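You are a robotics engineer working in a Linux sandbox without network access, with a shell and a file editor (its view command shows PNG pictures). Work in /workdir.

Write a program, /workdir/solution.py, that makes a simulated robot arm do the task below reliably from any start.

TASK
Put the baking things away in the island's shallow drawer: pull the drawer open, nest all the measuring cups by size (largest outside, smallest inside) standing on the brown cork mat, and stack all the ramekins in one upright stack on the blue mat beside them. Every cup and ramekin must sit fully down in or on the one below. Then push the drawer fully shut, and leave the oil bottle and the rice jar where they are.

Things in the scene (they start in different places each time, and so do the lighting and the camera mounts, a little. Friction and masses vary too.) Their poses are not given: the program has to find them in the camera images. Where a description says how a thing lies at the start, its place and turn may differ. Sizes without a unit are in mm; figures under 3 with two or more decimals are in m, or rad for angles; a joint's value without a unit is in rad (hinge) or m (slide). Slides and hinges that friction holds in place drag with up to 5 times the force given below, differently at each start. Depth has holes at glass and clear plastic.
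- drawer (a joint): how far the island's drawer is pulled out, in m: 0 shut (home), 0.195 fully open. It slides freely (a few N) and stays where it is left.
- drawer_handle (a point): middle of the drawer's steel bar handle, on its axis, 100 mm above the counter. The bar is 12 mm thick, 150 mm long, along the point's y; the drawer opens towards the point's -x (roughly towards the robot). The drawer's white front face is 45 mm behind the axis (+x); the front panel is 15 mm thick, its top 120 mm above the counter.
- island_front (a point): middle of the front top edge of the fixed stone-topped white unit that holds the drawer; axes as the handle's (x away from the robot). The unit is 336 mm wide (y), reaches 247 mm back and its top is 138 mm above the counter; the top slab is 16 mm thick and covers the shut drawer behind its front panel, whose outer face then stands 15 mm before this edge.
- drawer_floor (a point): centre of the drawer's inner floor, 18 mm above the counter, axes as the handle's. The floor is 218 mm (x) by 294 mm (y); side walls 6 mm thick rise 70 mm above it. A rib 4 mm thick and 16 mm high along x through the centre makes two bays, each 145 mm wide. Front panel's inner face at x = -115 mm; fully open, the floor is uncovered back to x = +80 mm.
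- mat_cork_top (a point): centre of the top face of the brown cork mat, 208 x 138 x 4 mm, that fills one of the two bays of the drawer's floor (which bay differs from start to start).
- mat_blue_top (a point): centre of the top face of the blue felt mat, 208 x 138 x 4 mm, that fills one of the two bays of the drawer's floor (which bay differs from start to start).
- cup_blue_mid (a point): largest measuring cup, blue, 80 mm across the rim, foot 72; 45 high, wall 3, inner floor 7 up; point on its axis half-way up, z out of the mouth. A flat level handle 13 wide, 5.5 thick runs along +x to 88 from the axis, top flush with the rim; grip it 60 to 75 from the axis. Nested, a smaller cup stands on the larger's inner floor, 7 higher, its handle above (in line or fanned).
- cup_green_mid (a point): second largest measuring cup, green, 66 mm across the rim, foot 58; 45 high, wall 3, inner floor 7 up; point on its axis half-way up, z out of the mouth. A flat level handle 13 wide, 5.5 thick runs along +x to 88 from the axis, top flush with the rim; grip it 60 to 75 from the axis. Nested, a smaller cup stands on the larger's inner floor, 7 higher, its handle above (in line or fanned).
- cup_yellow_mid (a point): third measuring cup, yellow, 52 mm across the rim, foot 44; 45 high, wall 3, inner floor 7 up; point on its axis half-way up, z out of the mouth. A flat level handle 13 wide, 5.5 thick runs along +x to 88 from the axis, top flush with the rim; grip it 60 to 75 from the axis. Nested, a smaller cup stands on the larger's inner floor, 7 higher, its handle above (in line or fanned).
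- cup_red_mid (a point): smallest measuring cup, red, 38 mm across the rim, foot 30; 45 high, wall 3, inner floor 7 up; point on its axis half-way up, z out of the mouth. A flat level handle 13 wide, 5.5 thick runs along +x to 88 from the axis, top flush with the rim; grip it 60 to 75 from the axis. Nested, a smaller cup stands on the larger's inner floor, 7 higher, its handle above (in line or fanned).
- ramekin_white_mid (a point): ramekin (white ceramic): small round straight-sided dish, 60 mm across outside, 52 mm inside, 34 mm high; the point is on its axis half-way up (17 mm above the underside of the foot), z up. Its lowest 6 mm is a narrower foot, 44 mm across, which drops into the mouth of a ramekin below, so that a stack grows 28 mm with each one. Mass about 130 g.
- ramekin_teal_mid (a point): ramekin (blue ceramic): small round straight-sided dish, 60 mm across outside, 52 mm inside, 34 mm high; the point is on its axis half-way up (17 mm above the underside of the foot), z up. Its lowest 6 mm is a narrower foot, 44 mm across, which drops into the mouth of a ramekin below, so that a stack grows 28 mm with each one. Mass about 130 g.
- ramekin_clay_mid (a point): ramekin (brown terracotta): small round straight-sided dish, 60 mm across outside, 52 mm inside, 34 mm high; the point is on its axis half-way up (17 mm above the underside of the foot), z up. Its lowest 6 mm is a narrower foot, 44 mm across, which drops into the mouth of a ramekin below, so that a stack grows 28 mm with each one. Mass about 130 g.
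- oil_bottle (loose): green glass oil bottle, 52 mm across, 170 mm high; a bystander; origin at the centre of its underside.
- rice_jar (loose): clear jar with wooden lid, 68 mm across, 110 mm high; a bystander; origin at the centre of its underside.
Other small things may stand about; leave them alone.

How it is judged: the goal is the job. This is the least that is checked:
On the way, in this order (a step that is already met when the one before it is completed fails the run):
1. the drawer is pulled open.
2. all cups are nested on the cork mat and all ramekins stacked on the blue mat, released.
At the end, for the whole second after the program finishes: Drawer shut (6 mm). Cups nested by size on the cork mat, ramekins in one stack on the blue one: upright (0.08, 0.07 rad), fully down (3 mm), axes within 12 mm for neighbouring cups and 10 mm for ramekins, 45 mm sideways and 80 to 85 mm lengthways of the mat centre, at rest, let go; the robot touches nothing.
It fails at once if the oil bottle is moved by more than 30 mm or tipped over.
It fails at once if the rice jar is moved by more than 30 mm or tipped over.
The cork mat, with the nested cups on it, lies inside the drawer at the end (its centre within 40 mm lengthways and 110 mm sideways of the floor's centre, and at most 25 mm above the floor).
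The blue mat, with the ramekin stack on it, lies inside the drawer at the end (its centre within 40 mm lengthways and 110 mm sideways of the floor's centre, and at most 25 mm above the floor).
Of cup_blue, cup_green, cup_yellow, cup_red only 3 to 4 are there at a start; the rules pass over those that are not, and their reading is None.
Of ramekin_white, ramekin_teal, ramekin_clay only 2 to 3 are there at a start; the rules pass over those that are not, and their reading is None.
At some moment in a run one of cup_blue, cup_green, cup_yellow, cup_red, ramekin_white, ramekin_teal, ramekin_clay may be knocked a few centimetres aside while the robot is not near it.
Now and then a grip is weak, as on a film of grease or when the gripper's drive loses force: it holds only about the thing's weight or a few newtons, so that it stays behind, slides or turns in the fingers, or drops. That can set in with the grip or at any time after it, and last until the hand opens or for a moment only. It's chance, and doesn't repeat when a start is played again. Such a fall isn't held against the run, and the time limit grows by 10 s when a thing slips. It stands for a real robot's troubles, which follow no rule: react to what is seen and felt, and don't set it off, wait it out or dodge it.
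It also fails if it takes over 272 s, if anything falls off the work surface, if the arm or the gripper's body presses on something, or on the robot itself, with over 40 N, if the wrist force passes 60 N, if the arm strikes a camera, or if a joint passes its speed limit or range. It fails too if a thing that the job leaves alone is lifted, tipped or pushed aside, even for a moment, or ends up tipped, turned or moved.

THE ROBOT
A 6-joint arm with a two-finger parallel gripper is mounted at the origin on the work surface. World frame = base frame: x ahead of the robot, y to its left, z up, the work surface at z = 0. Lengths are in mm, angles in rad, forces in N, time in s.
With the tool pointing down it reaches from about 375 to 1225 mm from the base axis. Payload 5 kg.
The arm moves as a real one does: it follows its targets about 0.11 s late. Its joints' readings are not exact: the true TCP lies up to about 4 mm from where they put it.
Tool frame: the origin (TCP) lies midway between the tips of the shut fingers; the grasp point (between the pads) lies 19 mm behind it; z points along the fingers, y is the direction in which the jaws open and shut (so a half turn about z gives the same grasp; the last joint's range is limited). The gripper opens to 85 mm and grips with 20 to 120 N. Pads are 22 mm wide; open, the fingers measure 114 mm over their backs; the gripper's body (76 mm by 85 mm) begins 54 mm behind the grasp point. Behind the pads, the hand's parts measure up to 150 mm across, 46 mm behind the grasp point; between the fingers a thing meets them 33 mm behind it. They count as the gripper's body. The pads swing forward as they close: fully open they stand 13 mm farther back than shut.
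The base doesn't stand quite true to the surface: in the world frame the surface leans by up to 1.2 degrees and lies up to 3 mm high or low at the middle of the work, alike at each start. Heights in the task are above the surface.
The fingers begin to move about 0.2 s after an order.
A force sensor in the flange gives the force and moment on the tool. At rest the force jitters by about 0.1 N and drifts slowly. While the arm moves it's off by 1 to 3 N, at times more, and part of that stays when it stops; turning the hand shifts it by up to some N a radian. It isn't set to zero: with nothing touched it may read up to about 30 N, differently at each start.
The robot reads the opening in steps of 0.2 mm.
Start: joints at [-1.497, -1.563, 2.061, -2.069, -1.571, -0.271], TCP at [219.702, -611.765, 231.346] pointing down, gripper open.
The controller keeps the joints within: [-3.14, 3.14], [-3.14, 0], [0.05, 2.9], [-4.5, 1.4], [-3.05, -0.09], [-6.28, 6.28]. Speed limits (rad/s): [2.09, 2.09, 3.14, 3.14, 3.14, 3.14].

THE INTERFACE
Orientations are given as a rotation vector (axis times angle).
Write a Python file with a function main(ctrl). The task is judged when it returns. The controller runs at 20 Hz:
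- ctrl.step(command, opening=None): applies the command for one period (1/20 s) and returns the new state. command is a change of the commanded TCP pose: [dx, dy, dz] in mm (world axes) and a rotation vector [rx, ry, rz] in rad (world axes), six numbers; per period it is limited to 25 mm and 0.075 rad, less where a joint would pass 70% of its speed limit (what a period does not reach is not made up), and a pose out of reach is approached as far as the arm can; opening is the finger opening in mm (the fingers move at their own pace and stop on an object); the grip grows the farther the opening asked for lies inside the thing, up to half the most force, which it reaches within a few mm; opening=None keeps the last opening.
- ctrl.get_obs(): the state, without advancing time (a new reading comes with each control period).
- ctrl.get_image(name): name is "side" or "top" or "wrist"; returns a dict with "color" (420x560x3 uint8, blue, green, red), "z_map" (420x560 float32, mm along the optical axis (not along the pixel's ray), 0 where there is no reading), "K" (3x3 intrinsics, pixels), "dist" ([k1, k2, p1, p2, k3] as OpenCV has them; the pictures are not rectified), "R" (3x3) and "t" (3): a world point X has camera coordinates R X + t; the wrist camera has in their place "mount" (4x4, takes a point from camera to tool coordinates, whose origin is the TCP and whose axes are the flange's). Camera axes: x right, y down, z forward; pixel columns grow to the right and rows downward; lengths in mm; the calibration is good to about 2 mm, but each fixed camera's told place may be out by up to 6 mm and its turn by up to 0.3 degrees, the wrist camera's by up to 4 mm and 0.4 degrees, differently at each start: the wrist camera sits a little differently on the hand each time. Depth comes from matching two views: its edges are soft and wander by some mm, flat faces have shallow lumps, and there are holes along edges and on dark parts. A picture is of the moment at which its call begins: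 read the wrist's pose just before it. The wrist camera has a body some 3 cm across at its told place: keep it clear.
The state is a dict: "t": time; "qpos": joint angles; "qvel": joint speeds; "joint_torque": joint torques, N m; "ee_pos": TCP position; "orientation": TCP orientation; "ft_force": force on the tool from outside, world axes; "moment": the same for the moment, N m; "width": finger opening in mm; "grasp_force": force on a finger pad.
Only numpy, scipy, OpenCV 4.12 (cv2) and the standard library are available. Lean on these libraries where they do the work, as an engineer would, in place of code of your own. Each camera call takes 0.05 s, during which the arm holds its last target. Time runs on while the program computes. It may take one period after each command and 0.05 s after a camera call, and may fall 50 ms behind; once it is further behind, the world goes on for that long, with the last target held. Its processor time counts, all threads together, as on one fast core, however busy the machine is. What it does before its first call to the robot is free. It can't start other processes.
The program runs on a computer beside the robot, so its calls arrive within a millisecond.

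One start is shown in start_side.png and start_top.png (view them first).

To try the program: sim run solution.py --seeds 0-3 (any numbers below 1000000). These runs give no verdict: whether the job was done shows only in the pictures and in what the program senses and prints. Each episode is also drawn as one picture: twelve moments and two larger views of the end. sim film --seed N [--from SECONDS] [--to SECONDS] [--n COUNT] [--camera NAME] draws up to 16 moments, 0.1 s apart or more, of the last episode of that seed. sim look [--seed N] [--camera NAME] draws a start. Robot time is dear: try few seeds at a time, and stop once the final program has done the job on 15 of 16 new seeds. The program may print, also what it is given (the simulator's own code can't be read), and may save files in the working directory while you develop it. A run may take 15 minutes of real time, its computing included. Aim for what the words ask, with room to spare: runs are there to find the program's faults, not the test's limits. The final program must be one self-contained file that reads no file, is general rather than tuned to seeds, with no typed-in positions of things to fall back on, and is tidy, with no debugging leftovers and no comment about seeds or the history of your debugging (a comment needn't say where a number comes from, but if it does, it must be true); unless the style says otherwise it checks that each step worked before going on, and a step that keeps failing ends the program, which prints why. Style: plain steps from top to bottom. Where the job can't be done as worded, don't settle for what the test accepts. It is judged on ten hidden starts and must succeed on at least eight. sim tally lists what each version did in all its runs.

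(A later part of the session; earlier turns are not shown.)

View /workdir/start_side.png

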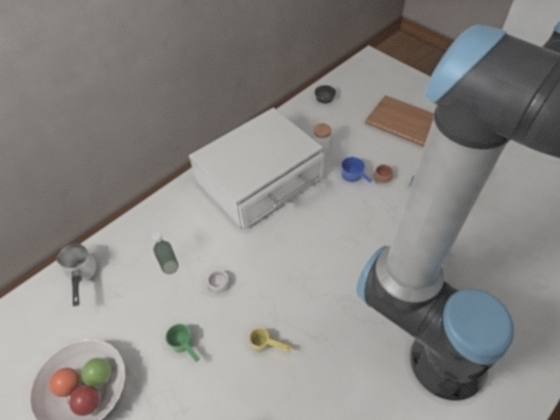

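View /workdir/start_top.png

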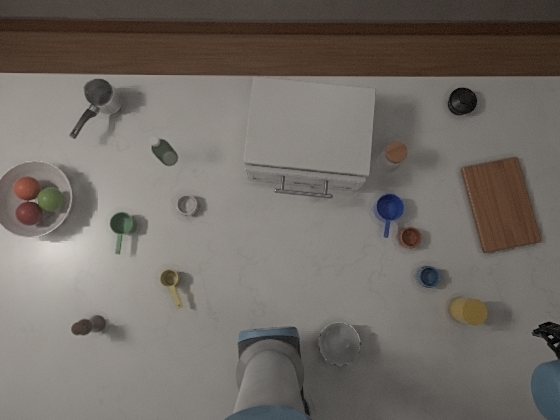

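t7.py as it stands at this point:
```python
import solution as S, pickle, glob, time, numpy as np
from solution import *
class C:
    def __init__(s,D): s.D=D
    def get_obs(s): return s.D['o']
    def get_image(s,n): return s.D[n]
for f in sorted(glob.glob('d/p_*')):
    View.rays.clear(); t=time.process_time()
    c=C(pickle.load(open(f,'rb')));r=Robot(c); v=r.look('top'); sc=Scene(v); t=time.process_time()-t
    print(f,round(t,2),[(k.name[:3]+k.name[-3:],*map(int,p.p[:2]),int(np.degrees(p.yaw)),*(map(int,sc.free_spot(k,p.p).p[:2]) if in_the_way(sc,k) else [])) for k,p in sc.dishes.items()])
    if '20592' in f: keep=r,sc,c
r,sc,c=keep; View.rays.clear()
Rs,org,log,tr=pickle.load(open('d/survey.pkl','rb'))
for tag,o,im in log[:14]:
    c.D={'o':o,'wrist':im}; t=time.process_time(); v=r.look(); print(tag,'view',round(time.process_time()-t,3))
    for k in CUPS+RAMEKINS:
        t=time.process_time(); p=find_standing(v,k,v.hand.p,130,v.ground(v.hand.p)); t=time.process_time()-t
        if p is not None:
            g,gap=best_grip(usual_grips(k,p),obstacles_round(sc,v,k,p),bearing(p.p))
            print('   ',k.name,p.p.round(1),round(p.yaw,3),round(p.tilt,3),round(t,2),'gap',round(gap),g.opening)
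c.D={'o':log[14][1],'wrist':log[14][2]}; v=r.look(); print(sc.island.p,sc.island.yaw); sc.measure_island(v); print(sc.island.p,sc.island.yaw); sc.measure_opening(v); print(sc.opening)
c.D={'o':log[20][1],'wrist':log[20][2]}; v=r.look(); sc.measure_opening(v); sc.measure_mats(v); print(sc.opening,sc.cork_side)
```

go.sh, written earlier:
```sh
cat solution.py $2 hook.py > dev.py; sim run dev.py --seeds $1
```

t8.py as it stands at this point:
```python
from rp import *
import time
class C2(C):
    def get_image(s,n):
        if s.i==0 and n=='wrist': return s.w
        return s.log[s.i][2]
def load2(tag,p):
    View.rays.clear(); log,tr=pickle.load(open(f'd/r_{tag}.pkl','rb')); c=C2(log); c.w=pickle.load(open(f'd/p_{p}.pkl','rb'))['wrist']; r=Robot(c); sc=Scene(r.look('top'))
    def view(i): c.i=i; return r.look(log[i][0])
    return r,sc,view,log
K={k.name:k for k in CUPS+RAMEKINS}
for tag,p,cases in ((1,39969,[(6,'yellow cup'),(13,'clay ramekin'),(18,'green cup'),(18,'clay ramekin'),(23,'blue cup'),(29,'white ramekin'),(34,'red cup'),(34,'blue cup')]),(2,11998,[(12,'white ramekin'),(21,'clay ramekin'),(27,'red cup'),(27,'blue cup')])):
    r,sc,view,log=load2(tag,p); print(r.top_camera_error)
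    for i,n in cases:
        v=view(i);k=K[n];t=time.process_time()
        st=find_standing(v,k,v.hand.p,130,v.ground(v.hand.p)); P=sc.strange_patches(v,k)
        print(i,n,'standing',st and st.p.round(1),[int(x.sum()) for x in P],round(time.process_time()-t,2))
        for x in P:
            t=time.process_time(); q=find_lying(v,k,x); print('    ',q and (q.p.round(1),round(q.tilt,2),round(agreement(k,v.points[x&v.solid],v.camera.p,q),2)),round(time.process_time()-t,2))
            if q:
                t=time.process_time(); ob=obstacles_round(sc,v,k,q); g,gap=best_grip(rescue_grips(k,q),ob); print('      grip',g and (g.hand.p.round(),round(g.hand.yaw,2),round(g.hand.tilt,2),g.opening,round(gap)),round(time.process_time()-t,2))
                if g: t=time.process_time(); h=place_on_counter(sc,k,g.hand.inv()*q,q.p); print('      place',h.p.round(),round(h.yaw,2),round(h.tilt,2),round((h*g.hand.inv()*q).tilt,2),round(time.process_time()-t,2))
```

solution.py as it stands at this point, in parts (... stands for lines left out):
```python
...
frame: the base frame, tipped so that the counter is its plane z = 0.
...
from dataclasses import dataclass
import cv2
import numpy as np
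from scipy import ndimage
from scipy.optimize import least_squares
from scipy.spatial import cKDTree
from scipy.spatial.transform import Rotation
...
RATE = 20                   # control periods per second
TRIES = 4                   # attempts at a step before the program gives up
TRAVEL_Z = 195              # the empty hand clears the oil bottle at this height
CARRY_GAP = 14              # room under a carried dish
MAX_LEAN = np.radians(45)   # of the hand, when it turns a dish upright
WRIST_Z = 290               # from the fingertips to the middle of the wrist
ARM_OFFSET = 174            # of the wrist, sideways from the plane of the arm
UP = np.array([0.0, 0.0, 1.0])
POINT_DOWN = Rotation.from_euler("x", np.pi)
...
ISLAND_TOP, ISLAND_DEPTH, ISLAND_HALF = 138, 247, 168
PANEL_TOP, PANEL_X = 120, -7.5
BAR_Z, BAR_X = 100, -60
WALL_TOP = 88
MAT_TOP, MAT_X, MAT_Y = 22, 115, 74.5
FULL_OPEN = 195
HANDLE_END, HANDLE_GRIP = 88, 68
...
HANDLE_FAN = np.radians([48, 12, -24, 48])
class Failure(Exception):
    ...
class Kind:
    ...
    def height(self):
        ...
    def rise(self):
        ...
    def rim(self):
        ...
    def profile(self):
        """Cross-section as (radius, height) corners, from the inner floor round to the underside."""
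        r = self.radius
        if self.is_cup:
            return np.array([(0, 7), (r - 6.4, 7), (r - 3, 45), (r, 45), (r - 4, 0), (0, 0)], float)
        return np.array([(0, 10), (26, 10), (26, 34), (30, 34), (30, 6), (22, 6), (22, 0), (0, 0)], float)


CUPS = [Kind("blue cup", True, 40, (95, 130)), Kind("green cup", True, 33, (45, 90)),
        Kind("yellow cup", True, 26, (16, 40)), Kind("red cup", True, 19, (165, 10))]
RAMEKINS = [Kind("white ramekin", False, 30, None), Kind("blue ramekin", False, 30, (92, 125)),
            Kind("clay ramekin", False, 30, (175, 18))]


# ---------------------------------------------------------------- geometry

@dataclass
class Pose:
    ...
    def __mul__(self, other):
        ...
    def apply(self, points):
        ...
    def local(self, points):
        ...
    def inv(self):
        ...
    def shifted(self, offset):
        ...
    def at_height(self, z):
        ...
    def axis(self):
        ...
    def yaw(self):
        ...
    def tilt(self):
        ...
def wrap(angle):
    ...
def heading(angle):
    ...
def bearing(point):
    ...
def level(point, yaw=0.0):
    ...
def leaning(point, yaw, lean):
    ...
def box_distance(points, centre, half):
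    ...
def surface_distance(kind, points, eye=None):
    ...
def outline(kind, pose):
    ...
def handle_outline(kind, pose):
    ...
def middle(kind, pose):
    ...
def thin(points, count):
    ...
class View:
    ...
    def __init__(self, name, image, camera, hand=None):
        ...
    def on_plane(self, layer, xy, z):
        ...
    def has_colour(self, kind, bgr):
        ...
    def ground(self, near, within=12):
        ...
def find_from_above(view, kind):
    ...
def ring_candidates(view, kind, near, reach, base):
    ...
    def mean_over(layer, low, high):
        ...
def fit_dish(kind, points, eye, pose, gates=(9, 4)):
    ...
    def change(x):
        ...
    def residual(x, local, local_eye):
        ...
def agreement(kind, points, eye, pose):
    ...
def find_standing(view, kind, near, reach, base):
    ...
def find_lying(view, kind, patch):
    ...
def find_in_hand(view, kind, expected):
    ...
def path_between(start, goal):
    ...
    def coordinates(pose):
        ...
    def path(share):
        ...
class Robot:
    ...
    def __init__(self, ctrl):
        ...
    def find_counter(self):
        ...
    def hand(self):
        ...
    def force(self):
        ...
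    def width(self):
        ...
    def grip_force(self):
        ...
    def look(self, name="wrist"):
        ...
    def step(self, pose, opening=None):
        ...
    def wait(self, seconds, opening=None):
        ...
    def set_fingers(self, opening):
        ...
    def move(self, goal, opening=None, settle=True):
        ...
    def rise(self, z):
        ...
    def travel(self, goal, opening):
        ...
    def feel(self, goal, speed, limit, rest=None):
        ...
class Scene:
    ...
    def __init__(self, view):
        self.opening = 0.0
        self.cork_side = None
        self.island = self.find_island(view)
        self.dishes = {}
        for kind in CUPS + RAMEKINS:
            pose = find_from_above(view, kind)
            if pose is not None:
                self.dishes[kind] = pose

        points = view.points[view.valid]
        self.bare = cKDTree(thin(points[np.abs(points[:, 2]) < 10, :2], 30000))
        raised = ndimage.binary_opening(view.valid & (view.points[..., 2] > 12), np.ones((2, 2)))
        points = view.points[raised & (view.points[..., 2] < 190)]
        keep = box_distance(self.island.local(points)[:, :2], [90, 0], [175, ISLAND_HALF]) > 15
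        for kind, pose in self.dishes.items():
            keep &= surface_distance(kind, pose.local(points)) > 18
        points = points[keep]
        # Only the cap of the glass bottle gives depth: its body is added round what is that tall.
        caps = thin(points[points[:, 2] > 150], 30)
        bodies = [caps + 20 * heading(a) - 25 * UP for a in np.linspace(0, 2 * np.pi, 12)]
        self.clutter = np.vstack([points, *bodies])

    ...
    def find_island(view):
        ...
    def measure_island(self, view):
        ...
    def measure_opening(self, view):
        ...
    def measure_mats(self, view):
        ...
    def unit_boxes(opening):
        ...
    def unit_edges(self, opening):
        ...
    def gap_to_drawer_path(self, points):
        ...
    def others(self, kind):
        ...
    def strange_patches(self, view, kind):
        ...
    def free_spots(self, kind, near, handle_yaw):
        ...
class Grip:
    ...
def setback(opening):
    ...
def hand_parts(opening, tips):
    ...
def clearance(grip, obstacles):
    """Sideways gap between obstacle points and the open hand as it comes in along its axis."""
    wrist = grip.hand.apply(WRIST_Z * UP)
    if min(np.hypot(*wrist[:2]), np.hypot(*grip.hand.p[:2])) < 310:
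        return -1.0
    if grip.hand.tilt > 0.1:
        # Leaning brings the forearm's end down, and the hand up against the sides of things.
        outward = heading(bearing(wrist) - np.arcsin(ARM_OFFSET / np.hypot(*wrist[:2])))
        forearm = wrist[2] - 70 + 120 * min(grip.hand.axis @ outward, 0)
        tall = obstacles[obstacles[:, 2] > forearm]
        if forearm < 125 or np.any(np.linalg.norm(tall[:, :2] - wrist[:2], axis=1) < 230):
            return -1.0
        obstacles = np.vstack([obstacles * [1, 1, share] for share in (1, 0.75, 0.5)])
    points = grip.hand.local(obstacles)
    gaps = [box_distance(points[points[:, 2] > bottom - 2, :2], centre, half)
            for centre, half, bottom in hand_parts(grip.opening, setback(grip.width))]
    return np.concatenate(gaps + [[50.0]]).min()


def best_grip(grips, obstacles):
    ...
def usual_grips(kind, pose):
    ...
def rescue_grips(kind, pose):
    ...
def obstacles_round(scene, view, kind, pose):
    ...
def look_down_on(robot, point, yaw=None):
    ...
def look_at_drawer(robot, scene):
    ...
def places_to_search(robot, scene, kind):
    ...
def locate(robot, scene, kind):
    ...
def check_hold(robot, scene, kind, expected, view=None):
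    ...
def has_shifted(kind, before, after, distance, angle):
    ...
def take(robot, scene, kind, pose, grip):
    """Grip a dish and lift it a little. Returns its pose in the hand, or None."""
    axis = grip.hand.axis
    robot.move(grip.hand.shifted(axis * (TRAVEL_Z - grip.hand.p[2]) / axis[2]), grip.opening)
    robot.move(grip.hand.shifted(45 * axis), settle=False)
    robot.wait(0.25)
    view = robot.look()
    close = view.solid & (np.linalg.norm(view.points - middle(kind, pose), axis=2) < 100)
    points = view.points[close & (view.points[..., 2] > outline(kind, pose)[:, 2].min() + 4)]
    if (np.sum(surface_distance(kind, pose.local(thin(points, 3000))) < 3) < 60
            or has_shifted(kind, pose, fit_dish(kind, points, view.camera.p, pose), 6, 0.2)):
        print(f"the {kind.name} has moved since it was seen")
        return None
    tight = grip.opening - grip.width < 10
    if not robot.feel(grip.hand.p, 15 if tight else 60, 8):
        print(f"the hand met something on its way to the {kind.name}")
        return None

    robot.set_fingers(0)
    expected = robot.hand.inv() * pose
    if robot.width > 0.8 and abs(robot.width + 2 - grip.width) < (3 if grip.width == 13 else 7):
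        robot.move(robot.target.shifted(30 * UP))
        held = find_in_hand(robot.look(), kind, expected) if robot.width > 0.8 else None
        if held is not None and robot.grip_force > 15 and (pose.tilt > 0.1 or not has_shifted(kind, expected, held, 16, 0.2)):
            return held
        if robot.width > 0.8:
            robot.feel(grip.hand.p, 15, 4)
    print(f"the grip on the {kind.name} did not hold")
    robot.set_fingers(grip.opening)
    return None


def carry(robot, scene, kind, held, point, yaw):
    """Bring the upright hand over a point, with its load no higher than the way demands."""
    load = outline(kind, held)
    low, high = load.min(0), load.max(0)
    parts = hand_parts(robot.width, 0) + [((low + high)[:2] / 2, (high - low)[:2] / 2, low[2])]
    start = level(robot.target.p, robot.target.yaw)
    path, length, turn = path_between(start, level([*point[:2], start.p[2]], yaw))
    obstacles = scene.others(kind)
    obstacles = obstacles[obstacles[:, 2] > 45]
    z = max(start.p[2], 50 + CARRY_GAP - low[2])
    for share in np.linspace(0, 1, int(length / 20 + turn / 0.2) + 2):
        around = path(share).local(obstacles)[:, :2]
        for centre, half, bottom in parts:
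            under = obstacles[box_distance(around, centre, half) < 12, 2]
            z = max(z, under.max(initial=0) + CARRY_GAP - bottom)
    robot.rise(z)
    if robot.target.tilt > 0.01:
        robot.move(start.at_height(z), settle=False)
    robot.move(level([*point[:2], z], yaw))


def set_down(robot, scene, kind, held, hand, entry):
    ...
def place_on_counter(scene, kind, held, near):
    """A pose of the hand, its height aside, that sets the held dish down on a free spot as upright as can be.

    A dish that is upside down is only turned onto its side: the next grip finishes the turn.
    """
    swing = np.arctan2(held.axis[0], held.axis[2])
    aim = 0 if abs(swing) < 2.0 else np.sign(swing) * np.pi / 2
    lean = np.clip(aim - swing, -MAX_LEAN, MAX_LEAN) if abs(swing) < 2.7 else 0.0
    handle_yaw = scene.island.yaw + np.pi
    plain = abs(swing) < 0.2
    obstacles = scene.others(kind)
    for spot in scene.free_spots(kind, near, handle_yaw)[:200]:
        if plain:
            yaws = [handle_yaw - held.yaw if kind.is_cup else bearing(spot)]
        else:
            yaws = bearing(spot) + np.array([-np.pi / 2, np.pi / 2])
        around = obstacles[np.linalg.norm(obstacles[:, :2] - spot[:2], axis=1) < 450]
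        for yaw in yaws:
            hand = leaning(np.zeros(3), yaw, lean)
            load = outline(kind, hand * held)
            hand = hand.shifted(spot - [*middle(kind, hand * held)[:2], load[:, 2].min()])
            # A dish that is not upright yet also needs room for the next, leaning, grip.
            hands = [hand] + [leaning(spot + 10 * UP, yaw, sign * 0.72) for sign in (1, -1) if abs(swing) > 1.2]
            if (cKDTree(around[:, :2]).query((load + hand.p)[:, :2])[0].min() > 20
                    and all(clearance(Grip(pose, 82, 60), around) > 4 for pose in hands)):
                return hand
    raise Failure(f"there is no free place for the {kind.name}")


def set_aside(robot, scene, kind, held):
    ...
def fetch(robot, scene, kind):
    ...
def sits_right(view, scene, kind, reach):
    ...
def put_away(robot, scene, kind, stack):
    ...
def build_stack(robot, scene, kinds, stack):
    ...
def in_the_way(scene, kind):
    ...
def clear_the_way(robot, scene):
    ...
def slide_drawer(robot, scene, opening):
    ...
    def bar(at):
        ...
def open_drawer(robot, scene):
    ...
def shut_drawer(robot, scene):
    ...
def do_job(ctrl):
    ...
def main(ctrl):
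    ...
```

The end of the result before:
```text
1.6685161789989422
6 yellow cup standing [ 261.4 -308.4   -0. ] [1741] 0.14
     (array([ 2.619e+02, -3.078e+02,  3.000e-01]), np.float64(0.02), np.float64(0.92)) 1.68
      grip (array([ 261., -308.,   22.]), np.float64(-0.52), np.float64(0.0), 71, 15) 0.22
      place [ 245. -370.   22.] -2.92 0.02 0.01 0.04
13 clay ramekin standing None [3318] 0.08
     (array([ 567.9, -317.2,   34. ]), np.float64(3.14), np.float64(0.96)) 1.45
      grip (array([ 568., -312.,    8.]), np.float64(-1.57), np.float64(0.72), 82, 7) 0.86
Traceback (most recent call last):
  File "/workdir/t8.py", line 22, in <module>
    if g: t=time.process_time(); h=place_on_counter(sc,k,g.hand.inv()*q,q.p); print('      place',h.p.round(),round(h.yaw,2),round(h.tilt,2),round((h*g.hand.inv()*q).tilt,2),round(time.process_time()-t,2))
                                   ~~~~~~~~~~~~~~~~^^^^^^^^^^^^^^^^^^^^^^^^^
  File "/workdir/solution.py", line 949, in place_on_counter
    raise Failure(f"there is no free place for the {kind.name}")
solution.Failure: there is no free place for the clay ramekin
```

```bash
cd /workdir; wc -l solution.py; grep -n "^def \|^class " solution.py | awk '{print $2}' | sort | uniq -d; cat > t9.py <<'E'
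exec(open('t8.py').read().split('for tag,p,cases')[0])
r,sc,view,log=load2(1,39969);k=K['clay ramekin']
sp=sc.free_spots(k,np.array([568,-317,0]),np.pi); print(len(sp))
ob=sc.others(k)
A=np.zeros((1000,1600,3),np.uint8)
c=__import__('u').cm(ob[:,2][:,None],0,200,np.ones((len(ob),1),bool))[:,0]
for p,cc in zip(ob,c): cv2.circle(A,(int(800-p[1]),int(1000-p[0])),1,cc.tolist(),-1)
for i,s in enumerate(sp):
    around=ob[np.linalg.norm(ob[:,:2]-s[:2],axis=1)<450]
    g=[clearance(Grip(leaning(s+10*UP,bearing(s)+np.pi/2,sg*.72),82,60),around) for sg in (1,-1)]
    cv2.circle(A,(int(800-s[1]),int(1000-s[0])),4,(0,255,0) if min(g)>4 else (0,0,255) if min(g)<0 else (0,255,255),-1 if i<200 else 1)
cv2.imwrite('m.png',A)
E
python3 t9.py
```

View /workdir/m.png

```text
1166 solution.py
704
```

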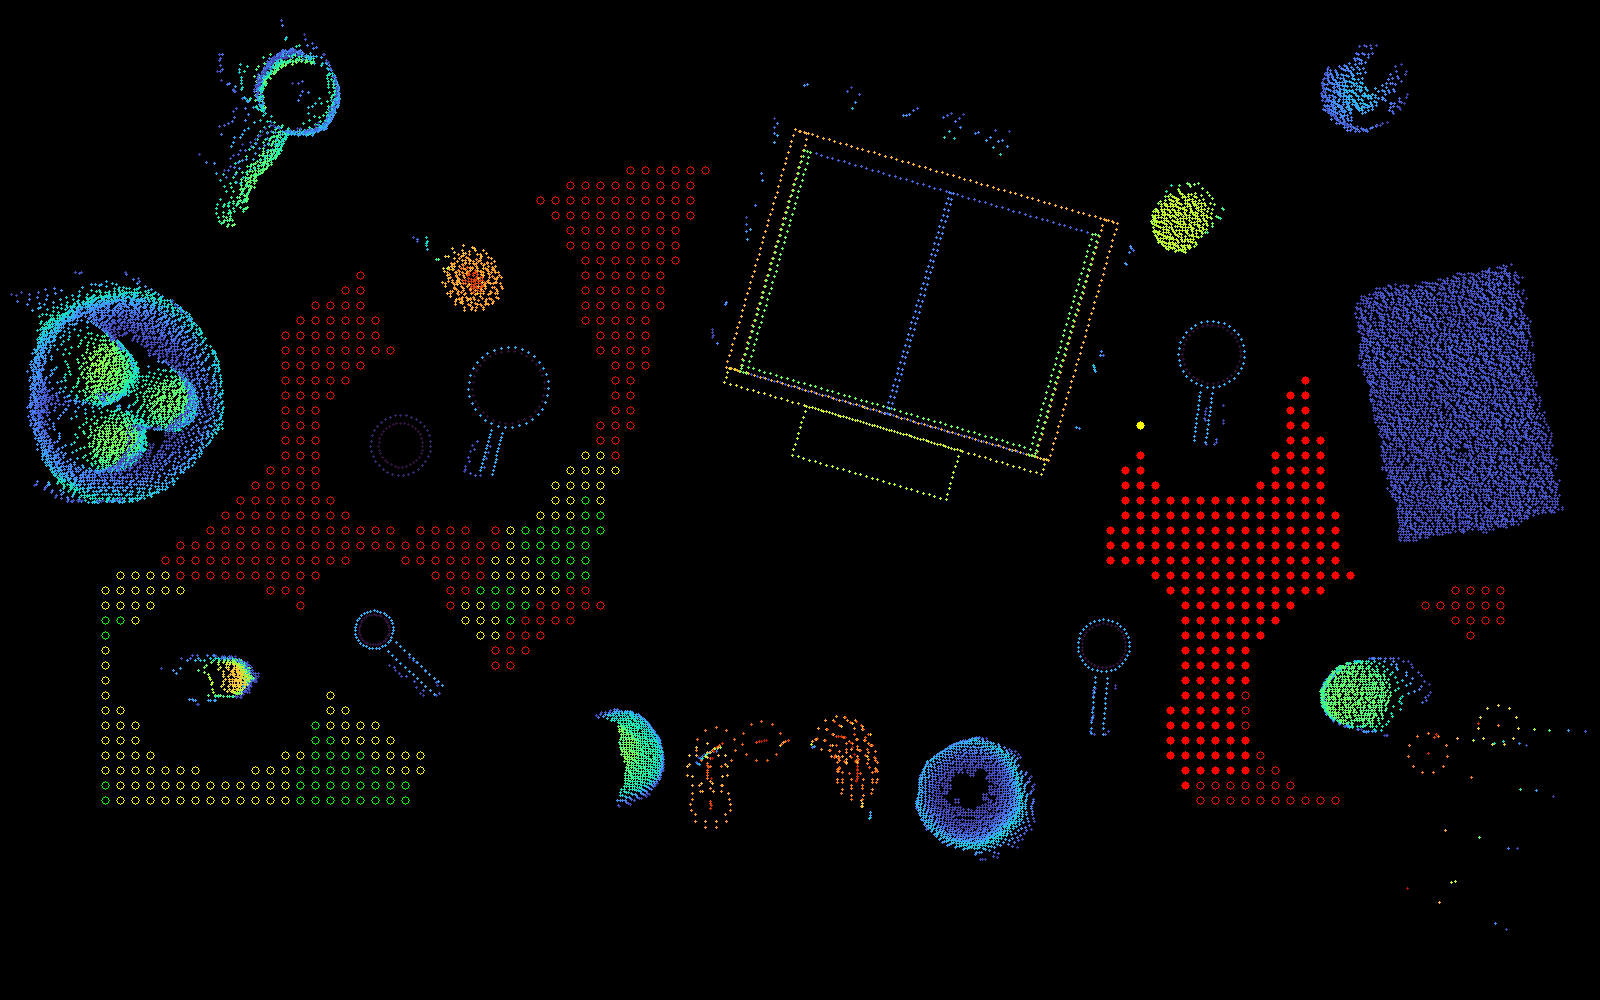

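```bash
cd /workdir; cat > ed.py <<'E'
s=open('/workdir/solution.py').read()
def between(a,b,new):
    global s
    assert s.count(a)==1,a
    i=s.index(a); j=s.index(b,i); s=s[:i]+new+s[j:]
def rep(a,b):
    global s
    assert s.count(a)==1,(s.count(a),a)
    s=s.replace(a,b)
def save(): open('/workdir/solution.py','w').write(s)
E
python3 - <<'E'
exec(open('ed.py').read())
between('''        raised = ndimage.binary_opening(view.valid &''','''        # Only the cap''','''        points = points[(points[:, 2] > 12) & (points[:, 2] < 190)]
        keep = cKDTree(points).query(points, k=6)[0][:, -1] < 7.5               # no stray readings
        keep &= (np.hypot(points[:, 0], points[:, 1]) > 330) | (points[:, 2] < 100)     # nor the robot's shoulder
        keep &= box_distance(self.island.local(points)[:, :2], [90, 0], [175, ISLAND_HALF]) > 15
        for kind, pose in self.dishes.items():
            keep &= surface_distance(kind, pose.local(points)) > 22
        points = points[keep][np.argsort(-points[keep, 2])]
        points = points[np.unique(np.round(points[:, :2] / 6), axis=0, return_index=True)[1]]
''')
between('''        forearm = wrist[2] - 70''','''        obstacles = np.vstack([obstacles * [1''','''        underside = wrist[2] - 70 + 120 * min(grip.hand.axis @ outward, 0)
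        housings = wrist + np.outer([0, -120, -120], outward) + np.outer([0, 0, 135], np.cross(outward, UP))
        tall = obstacles[obstacles[:, 2] > underside]
        if underside < 125 or np.any(np.linalg.norm(tall[:, None, :2] - housings[:, :2], axis=2) < 110):
            return -1.0
''')
rep("scene.free_spots(kind, near, handle_yaw)[:200]","scene.free_spots(kind, near, handle_yaw)")
rep('''            hands = [hand] + [leaning(spot + 10 * UP, yaw, sign * 0.72) for sign in (1, -1) if abs(swing) > 1.2]
''','''            hands = [hand]
            if abs(swing + lean) > 0.7:
                hands.append(leaning(spot + 10 * UP, yaw, 0.72 * np.sign(swing)))
''')
rep('''            if (cKDTree(around[:, :2]).query((load + hand.p)[:, :2])[0].min() > 20
''','''            if (plan.query((load + hand.p)[:, :2])[0].min() > 20
''')
rep('''    obstacles = scene.others(kind)
    for spot in''','''    obstacles = scene.others(kind)
    plan = cKDTree(obstacles[:, :2])
    for spot in''')
save()
E
python3 t9.py;  OMP_NUM_THREADS=1 python3 t8.py; sed -n 1,110p solution.py
```

View /workdir/m.png

```text
798
1.6685161789989422
6 yellow cup standing [ 261.4 -308.4   -0. ] [2313] 0.1
     (array([ 261.5, -308.4,    0. ]), np.float64(0.02), np.float64(0.99)) 1.26
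      grip (array([ 261., -308.,   21.]), np.float64(-0.79), np.float64(0.0), 71, 50) 0.14
      place [ 290. -340.   21.] -1.09 0.02 0.01 0.02
13 clay ramekin standing None [3342] 0.07
     (array([ 567.9, -317.3,   34. ]), np.float64(3.13), np.float64(0.96)) 1.34
      grip (array([ 568., -312.,    8.]), np.float64(-1.57), np.float64(0.72), 82, 7) 0.72
      place [ 479. -452.   25.] -2.31 0.79 1.63 0.3
18 green cup standing [ 5.771e+02 -4.178e+02  3.000e-01] [3729] 0.15
     (array([ 5.771e+02, -4.180e+02,  3.000e-01]), np.float64(0.01), np.float64(0.99)) 1.37
      grip (array([ 577., -418.,   19.]), np.float64(-0.52), np.float64(0.0), 85, 22) 0.4
      place [ 575. -430.   19.] -0.68 0.01 0.0 0.03
18 clay ramekin standing None [2578] 0.17
     (array([ 568.2, -317.1,   33.7]), np.float64(3.13), np.float64(0.97)) 1.37
      grip (array([ 567., -314.,    2.]), np.float64(-1.31), np.float64(0.3), 82, 12) 0.77
      place [ 499. -341.   10.] -2.17 0.0 2.83 0.02
23 blue cup standing [503.1 333.7  -0.8] [4108] 0.12
     (array([503.3, 333.7,  -0.7]), np.float64(0.01), np.float64(0.99)) 1.1
      grip (array([503., 334.,  14.]), np.float64(0.52), np.float64(0.0), 85, 41) 0.22
      place [500. 305.  15.] -2.81 0.01 0.01 0.02
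29 white ramekin standing None [3277] 0.91
     (array([507. , 484. ,  33.4]), np.float64(3.13), np.float64(0.97)) 1.43
      grip (array([507., 490.,   7.]), np.float64(1.57), np.float64(0.72), 82, 25) 0.43
      place [478. 551.  25.] -0.73 0.79 1.63 0.22
34 red cup standing [334.2 374.4  -0.4] [1693] 0.14
     (array([334.4, 374.2,  -0.5]), np.float64(0.0), np.float64(0.99)) 1.53
      grip (array([334., 374.,  23.]), np.float64(0.79), np.float64(0.0), 57, 46) 0.26
      place [335. 380.  23.] -0.32 0.0 0.0 0.02
34 blue cup standing [5.020e+02 3.352e+02 4.000e-01] [7281] 0.1
     (array([5.020e+02, 3.353e+02, 4.000e-01]), np.float64(0.01), np.float64(0.99)) 0.9
      grip (array([502., 335.,  15.]), np.float64(0.52), np.float64(0.0), 85, 50) 0.24
      place [500. 305.  15.] 0.6 0.01 0.0 0.03
-0.7760476024713228
12 white ramekin standing None [1737, 1291, 623] 0.8
     (array([ 531.5, -490. ,   34.9]), np.float64(3.14), np.float64(0.96)) 1.35
      grip (array([ 528., -486.,    9.]), np.float64(-0.79), np.float64(0.72), 82, 27) 0.51
      place [ 434. -421.   25.] -2.33 0.79 1.63 0.13
     None 0.01
     None 0.01
21 clay ramekin standing None [3538, 709] 0.06
     (array([671.3, 187.3,  37.5]), np.float64(3.14), np.float64(0.97)) 1.11
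      grip (array([666., 189.,  11.]), np.float64(-0.26), np.float64(0.72), 82, 10) 0.34
      place [557. 193.  25.] 1.89 0.79 1.63 0.14
     None 0.01
27 red cup standing None [1377, 293] 0.05
     (array([587.5, 535.9,  20.6]), np.float64(1.51), np.float64(0.99)) 1.23
      grip None 0.07
     None 0.01
27 blue cup standing None [3421] 0.28
     (array([357.9, 467.6,   4.7]), np.float64(0.01), np.float64(0.98)) 1.11
      grip (array([358., 467.,  19.]), np.float64(0.52), np.float64(0.0), 85, 21) 0.11
      place [380. 395.  15.] -3.08 0.01 0.0 0.03
"""Put the measuring cups and the ramekins away in the island's drawer.

Lengths are in mm, angles in rad, forces in N. All planning is done in the counter's
frame: the base frame, tipped so that the counter is its plane z = 0.
"""
from dataclasses import dataclass

import cv2
import numpy as np
from scipy import ndimage
from scipy.optimize import least_squares
from scipy.spatial import cKDTree
from scipy.spatial.transform import Rotation

cv2.setNumThreads(1)

RATE = 20                   # control periods per second
TRIES = 4                   # attempts at a step before the program gives up
TRAVEL_Z = 195              # the empty hand clears the oil bottle at this height
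CARRY_GAP = 14              # room under a carried dish
MAX_LEAN = np.radians(45)   # of the hand, when it turns a dish upright
WRIST_Z = 290               # from the fingertips to the middle of the wrist
ARM_OFFSET = 174            # of the wrist, sideways from the plane of the arm
UP = np.array([0.0, 0.0, 1.0])
POINT_DOWN = Rotation.from_euler("x", np.pi)

# The drawer unit, measured from the middle of the island's front edge, drawer shut.
ISLAND_TOP, ISLAND_DEPTH, ISLAND_HALF = 138, 247, 168
PANEL_TOP, PANEL_X = 120, -7.5
BAR_Z, BAR_X = 100, -60
WALL_TOP = 88
MAT_TOP, MAT_X, MAT_Y = 22, 115, 74.5
FULL_OPEN = 195

HANDLE_END, HANDLE_GRIP = 88, 68
# Turn of each nested cup's handle towards the rib: the fingers must miss the one below.
HANDLE_FAN = np.radians([48, 12, -24, 48])


class Failure(Exception):
    """A step that could not be done."""


@dataclass(frozen=True)
class Kind:
    name: str
    is_cup: bool
    radius: float           # outside, at the rim
    hue: tuple              # OpenCV hue range, or None for white

    @property
    def height(self):
        return 45 if self.is_cup else 34

    @property
    def rise(self):
        """How much higher it stands than the one below it."""
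        return 7 if self.is_cup else 28

    @property
    def rim(self):
        """Radius of the middle of the rim."""
        return self.radius - (1.5 if self.is_cup else 2)

    @property
    def profile(self):
        """Cross-section as (radius, height) corners, from the inner floor round to the underside."""
        r = self.radius
        if self.is_cup:
            return np.array([(0, 7), (r - 6.4, 7), (r - 3, 45), (r, 45), (r - 4, 0), (0, 0)], float)
        return np.array([(0, 10), (26, 10), (26, 34), (30, 34), (30, 6), (22, 6), (22, 0), (0, 0)], float)


CUPS = [Kind("blue cup", True, 40, (95, 130)), Kind("green cup", True, 33, (45, 90)),
        Kind("yellow cup", True, 26, (16, 40)), Kind("red cup", True, 19, (165, 10))]
RAMEKINS = [Kind("white ramekin", False, 30, None), Kind("blue ramekin", False, 30, (92, 125)),
            Kind("clay ramekin", False, 30, (175, 18))]


# ---------------------------------------------------------------- geometry

@dataclass
class Pose:
    """A rigid frame. A dish's origin is the middle of its underside; a cup's handle is its x."""
    p: np.ndarray
    r: Rotation

    def __mul__(self, other):
        return Pose(self.apply(other.p), self.r * other.r)

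    def apply(self, points):
        return np.asarray(points, float) @ self.r.as_matrix().T + self.p

    def local(self, points):
        return (np.asarray(points, float) - self.p) @ self.r.as_matrix()

    def inv(self):
        return Pose(self.local(np.zeros(3)), self.r.inv())

    def shifted(self, offset):
        return Pose(self.p + offset, self.r)

    def at_height(self, z):
        return Pose(np.r_[self.p[:2], z], self.r)

    @property
    def axis(self):
        return self.r.apply(UP)

    @property
```

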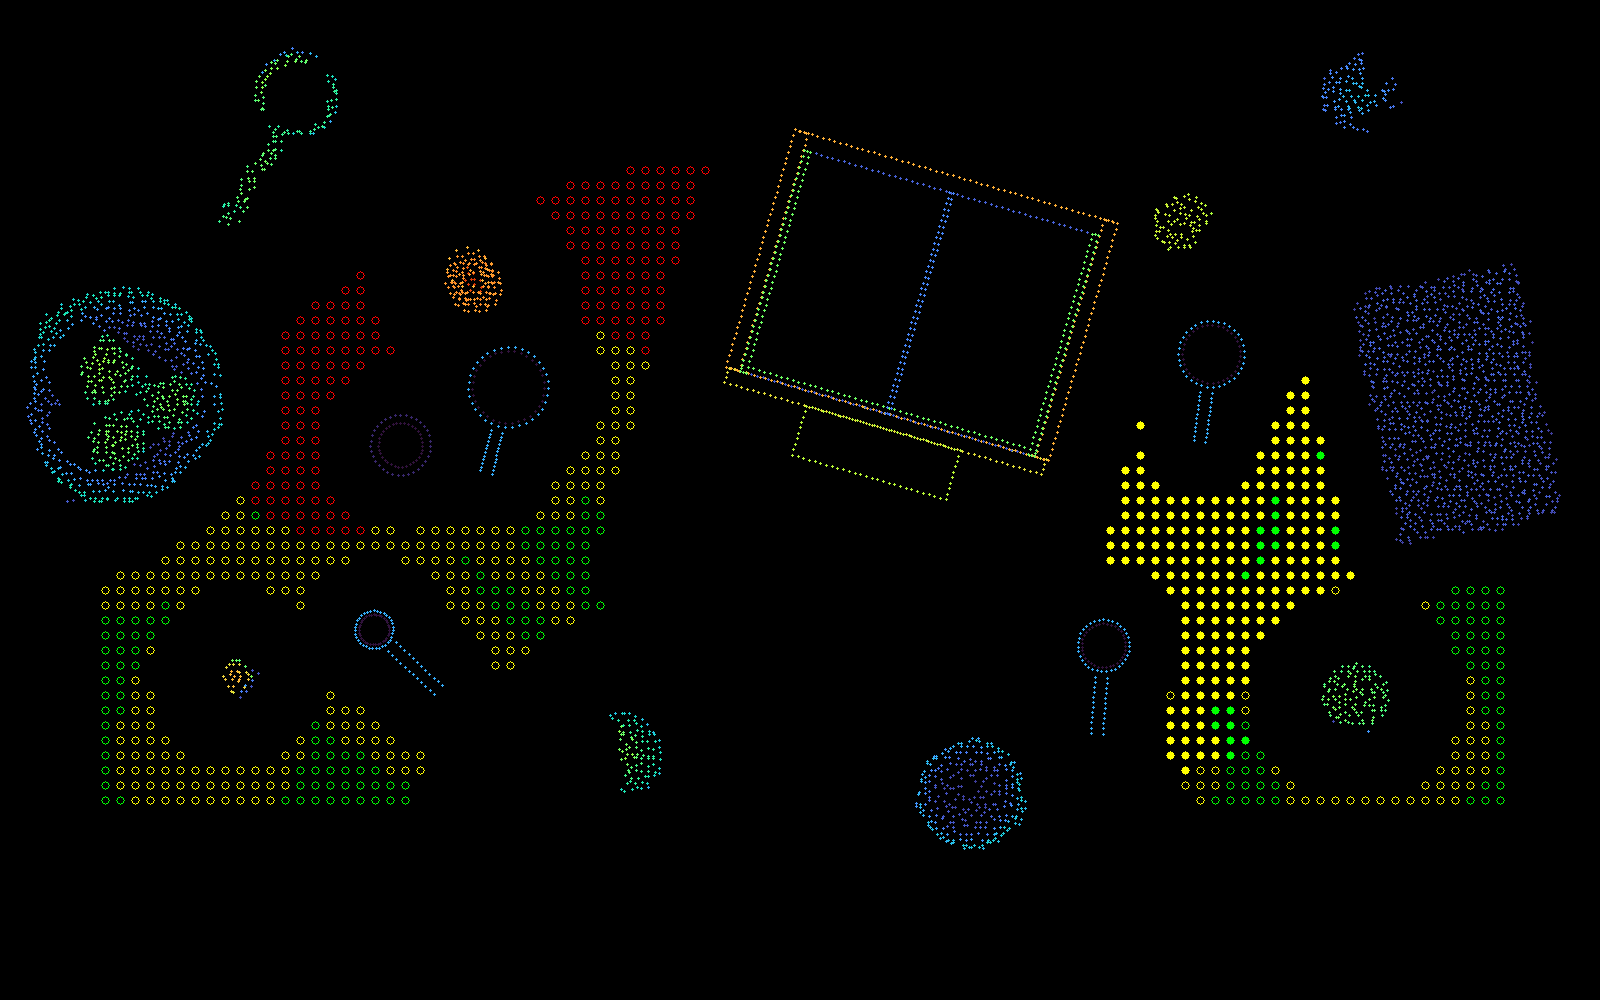

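```bash
cd /workdir; python3 - <<'E'
exec(open('ed.py').read())
rep("< 7.5               # no stray","< 8.5               # no stray")
rep('''    aim = 0 if abs(swing) < 2.0 else np.sign(swing) * np.pi / 2
    lean = np.clip(aim - swing, -MAX_LEAN, MAX_LEAN) if abs(swing) < 2.7 else 0.0
''','''    aim = np.sign(swing) * (0 if abs(swing) < 2.0 else np.pi / 2 if abs(swing) < 2.7 else np.pi)
    lean = np.clip(aim - swing, -MAX_LEAN, MAX_LEAN)
''')
rep('''    tight = grip.opening - grip.width < 10
''','''    tight = grip.opening - grip.width < 10 or pose.tilt > 0.3 or grip.hand.tilt > 0.1
''')
save()
E
cat > t7.py <<'E'
from solution import *
import pickle,glob
class C:
    def __init__(s,D): s.D=D
    def get_obs(s): return s.D['o']
    def get_image(s,n): return s.D[n]
for f in sorted(glob.glob('d/p_*')):
    View.rays.clear(); r=Robot(C(pickle.load(open(f,'rb')))); sc=Scene(r.look('top')); c=sc.clutter
    print(f,round(r.top_camera_error,1),len(sc.dishes),len(c),'cap',((c[:,2]>155)&(c[:,0]>600)).sum(),'pepper',c[(c[:,1]>400)&(c[:,0]<400),2].max(initial=0).round(),'othertall',np.unique((c[(c[:,2]>125)&(c[:,1]<200),:2]/100).round(),axis=0).tolist(),[k.name for k in sc.dishes if in_the_way(sc,k)])
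E
python3 t7.py; sh go.sh 5-8
```

```text
d/p_11998.pkl -0.8 6 3770 cap 14 pepper 133.0 othertall [] ['green cup']
d/p_12555.pkl 3.7 6 3482 cap 13 pepper 135.0 othertall [] []
d/p_13947.pkl 2.6 6 3730 cap 16 pepper 136.0 othertall [] ['yellow cup', 'clay ramekin']
d/p_18192.pkl -1.1 6 3224 cap 14 pepper 134.0 othertall [] []
d/p_20592.pkl 9.7 7 3117 cap 13 pepper 132.0 othertall [] ['red cup']
d/p_22487.pkl 4.2 5 3487 cap 14 pepper 137.0 othertall [] []
d/p_25613.pkl 5.4 5 3549 cap 17 pepper 135.0 othertall [] ['clay ramekin']
d/p_25647.pkl 12.0 7 3411 cap 16 pepper 134.0 othertall [] ['clay ramekin']
d/p_39969.pkl 1.7 6 3184 cap 15 pepper 137.0 othertall [] []
d/p_41569.pkl 1.9 7 3576 cap 19 pepper 134.0 othertall [] []
d/p_4439.pkl 1.0 7 3227 cap 13 pepper 135.0 othertall [] ['blue ramekin']
d/p_54489.pkl 4.7 6 3561 cap 16 pepper 136.0 othertall [] ['yellow cup']
d/p_63992.pkl 3.8 7 3120 cap 13 pepper 138.0 othertall [] ['white ramekin']
d/p_80910.pkl -0.2 6 3451 cap 15 pepper 135.0 othertall [] []
seed 5: stopped at 107.38 s: the program stopped with an error, or used up its computing time (107.38 s, 0.98 s of it while the program computed)
  peaks (forces smoothed over 0.04 s; joint_speed as a share of its limit): {'wrist_N': 24.17, 'joint_speed': 0.57}
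  printed:
    Traceback (most recent call last):
      File "/workdir/dev.py", line 1193, in main
        _pk.dump((spy.log,spy.tr),open('d/r_%d.pkl'%tag,'wb'))
        ~~~~~~~~^^^^^^^^^^^^^^^^^^^^^^^^^^^^^^^^^^^^^^^^^^^^^^
    OSError: [Errno 27] File too large
    0.6 found: blue cup, green cup, yellow cup, red cup, white ramekin, clay ramekin
    15.4 the drawer is 188 mm open
    28.0 blue cup off [ 0.6  0.1 -0.3] tilt 0.006
    36.3 blue cup off [-0.9 -4.  -0.3] tilt 0.006
    41.3 green cup off [ 0.9 -0.   0.5] tilt 0.006
    49.3 green cup off [-2.8 -2.5 -0.3] tilt 0.004
    54.2 yellow cup off [ 1.3 -0.5  0.2] tilt 0.003
    63.1 yellow cup off [ 2.2  4.3 -0.4] tilt 0.006
    67.9 red cup off [0.5 0.8 0.4] tilt 0.007
    81.1 white ramekin off [-0.4 -0.7 -0.2] tilt 0.006
    83.6 the clay ramekin is 50 mm from where it was
    89.7 white ramekin off [-0.3  0.3  0.1] tilt 0.011
    94.2 clay ramekin off [-0.7 -0.2 -0.1] tilt 0.01
    96.4 red cup off [-1.2 -4.6 -0.2] tilt 0.017
    96.4 clay ramekin off [6.9 1.6 0.4] tilt 0.008
    107.4 the drawer is shut to 0.8 mm
    107.4 done: everything is put away and the drawer is shut
    log 39969
seed 6: stopped at 121.65 s: the program stopped with an error, or used up its computing time (121.65 s, 0.9 s of it while the program computed)
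  peaks (forces smoothed over 0.04 s; joint_speed as a share of its limit): {'wrist_N': 15.87, 'joint_speed': 0.54}
  printed:
    Traceback (most recent call last):
      File "/workdir/dev.py", line 1193, in main
        _pk.dump((spy.log,spy.tr),open('d/r_%d.pkl'%tag,'wb'))
        ~~~~~~~~^^^^^^^^^^^^^^^^^^^^^^^^^^^^^^^^^^^^^^^^^^^^^^
    OSError: [Errno 27] File too large
    0.7 found: blue cup, green cup, yellow cup, red cup, white ramekin, clay ramekin
    0.7 moving the green cup out of the drawer's way
    25.4 the drawer is 191 mm open
    28.5 the blue cup is 48 mm from where it was
    39.8 blue cup off [-0.1  0.2  0.2] tilt 0.007
    47.6 blue cup off [-1.  -1.3 -0.3] tilt 0.002
    52.5 green cup off [-0.1  0.3  0.3] tilt 0.004
    62.0 green cup off [-1.2 -0.7 -0. ] tilt 0.006
    66.8 yellow cup off [0.7 0.1 0. ] tilt 0.004
    77.1 yellow cup off [ 1.   0.8 -0.3] tilt 0.003
    81.9 red cup off [-0.6  1.   0.3] tilt 0.009
    93.3 white ramekin off [ 0.8  0.  -0.4] tilt 0.008
    103.5 white ramekin off [-0.4 -0.3  0.1] tilt 0.005
    107.8 clay ramekin off [ 0.6 -0.2  0. ] tilt 0.006
    110.0 red cup off [ 0.9 -2.5 -0.1] tilt 0.027
    110.0 clay ramekin off [ 2.2 -0.8  0.1] tilt 0.002
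    121.7 the drawer is shut to 0.8 mm
    121.7 done: everything is put away and the drawer is shut
    log 11998
seed 7: stopped at 118.20 s: the program stopped with an error, or used up its computing time (118.2 s, 0.8 s of it while the program computed)
  peaks (forces smoothed over 0.04 s; joint_speed as a share of its limit): {'wrist_N': 18.3, 'joint_speed': 0.62}
  printed:
    Traceback (most recent call last):
      File "/workdir/dev.py", line 1193, in main
        _pk.dump((spy.log,spy.tr),open('d/r_%d.pkl'%tag,'wb'))
        ~~~~~~~~^^^^^^^^^^^^^^^^^^^^^^^^^^^^^^^^^^^^^^^^^^^^^^
    OSError: [Errno 27] File too large
    0.6 found: blue cup, green cup, red cup, blue ramekin, clay ramekin
    0.6 moving the clay ramekin out of the drawer's way
    26.8 the drawer is 191 mm open
    32.3 the grip on the blue cup did not hold
    44.4 blue cup off [-0.4 -0.6  0.5] tilt 0.009
    52.9 blue cup off [0.6 1.3 0.4] tilt 0.001
    57.8 green cup off [ 0.6 -0.3 -0.4] tilt 0.002
    60.1 the red cup is 55 mm from where it was
    60.1 the red cup is hemmed in
    76.4 green cup off [-0.8  1.4  0.1] tilt 0.004
    81.1 red cup off [ 0.  -0.  -0.2] tilt 0.007
    93.0 blue ramekin off [-0.3 -1.2  0.4] tilt 0.003
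    100.1 blue ramekin off [ 0.1  0.2 -0.5] tilt 0.004
    104.4 clay ramekin off [ 0.1 -1.   0.5] tilt 0.005
    106.6 red cup off [ 1.8 -0.   0.6] tilt 0.006
    106.7 clay ramekin off [ 0.5 -0.8 -0.1] tilt 0.002
    118.2 the drawer is shut to 1.2 mm
    118.2 done: everything is put away and the drawer is shut
    log 25613
seed 8: stopped at 129.32 s: the program stopped with an error, or used up its computing time (129.32 s, 2.17 s of it while the program computed)
  peaks (forces smoothed over 0.04 s; joint_speed as a share of its limit): {'wrist_N': 16.22, 'joint_speed': 0.49}
  printed:
    Traceback (most recent call last):
      File "/workdir/dev.py", line 1193, in main
        _pk.dump((spy.log,spy.tr),open('d/r_%d.pkl'%tag,'wb'))
        ~~~~~~~~^^^^^^^^^^^^^^^^^^^^^^^^^^^^^^^^^^^^^^^^^^^^^^
    OSError: [Errno 27] File too large
    0.6 found: blue cup, green cup, yellow cup, red cup, blue ramekin, clay ramekin
    0.6 moving the yellow cup out of the drawer's way
    11.7 moving the clay ramekin out of the drawer's way
    34.7 the drawer is 191 mm open
    48.8 blue cup off [ 0.3 -0.3 -0. ] tilt 0.009
    57.8 blue cup off [ 0.4 -1.2 -0.8] tilt 0.011
    62.7 green cup off [ 0.7 -0.2  0.7] tilt 0.008
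    64.4 the yellow cup is hemmed in
    72.6 the yellow cup is hemmed in
    80.9 the yellow cup is hemmed in
    89.2 the yellow cup is hemmed in
    97.5 the yellow cup is hemmed in
    105.7 the yellow cup is hemmed in
    114.0 the yellow cup is hemmed in
    122.3 the yellow cup is hemmed in
    129.3 gave up: the yellow cup cannot be picked up
    log 13947
seed 5 drawn, picture: /workdir/pics/film_29_5.png
seed 6 drawn, picture: /workdir/pics/film_29_6.png
seed 7 drawn, picture: /workdir/pics/film_29_7.png
seed 8 drawn, picture: /workdir/pics/film_29_8.png
4 run
```

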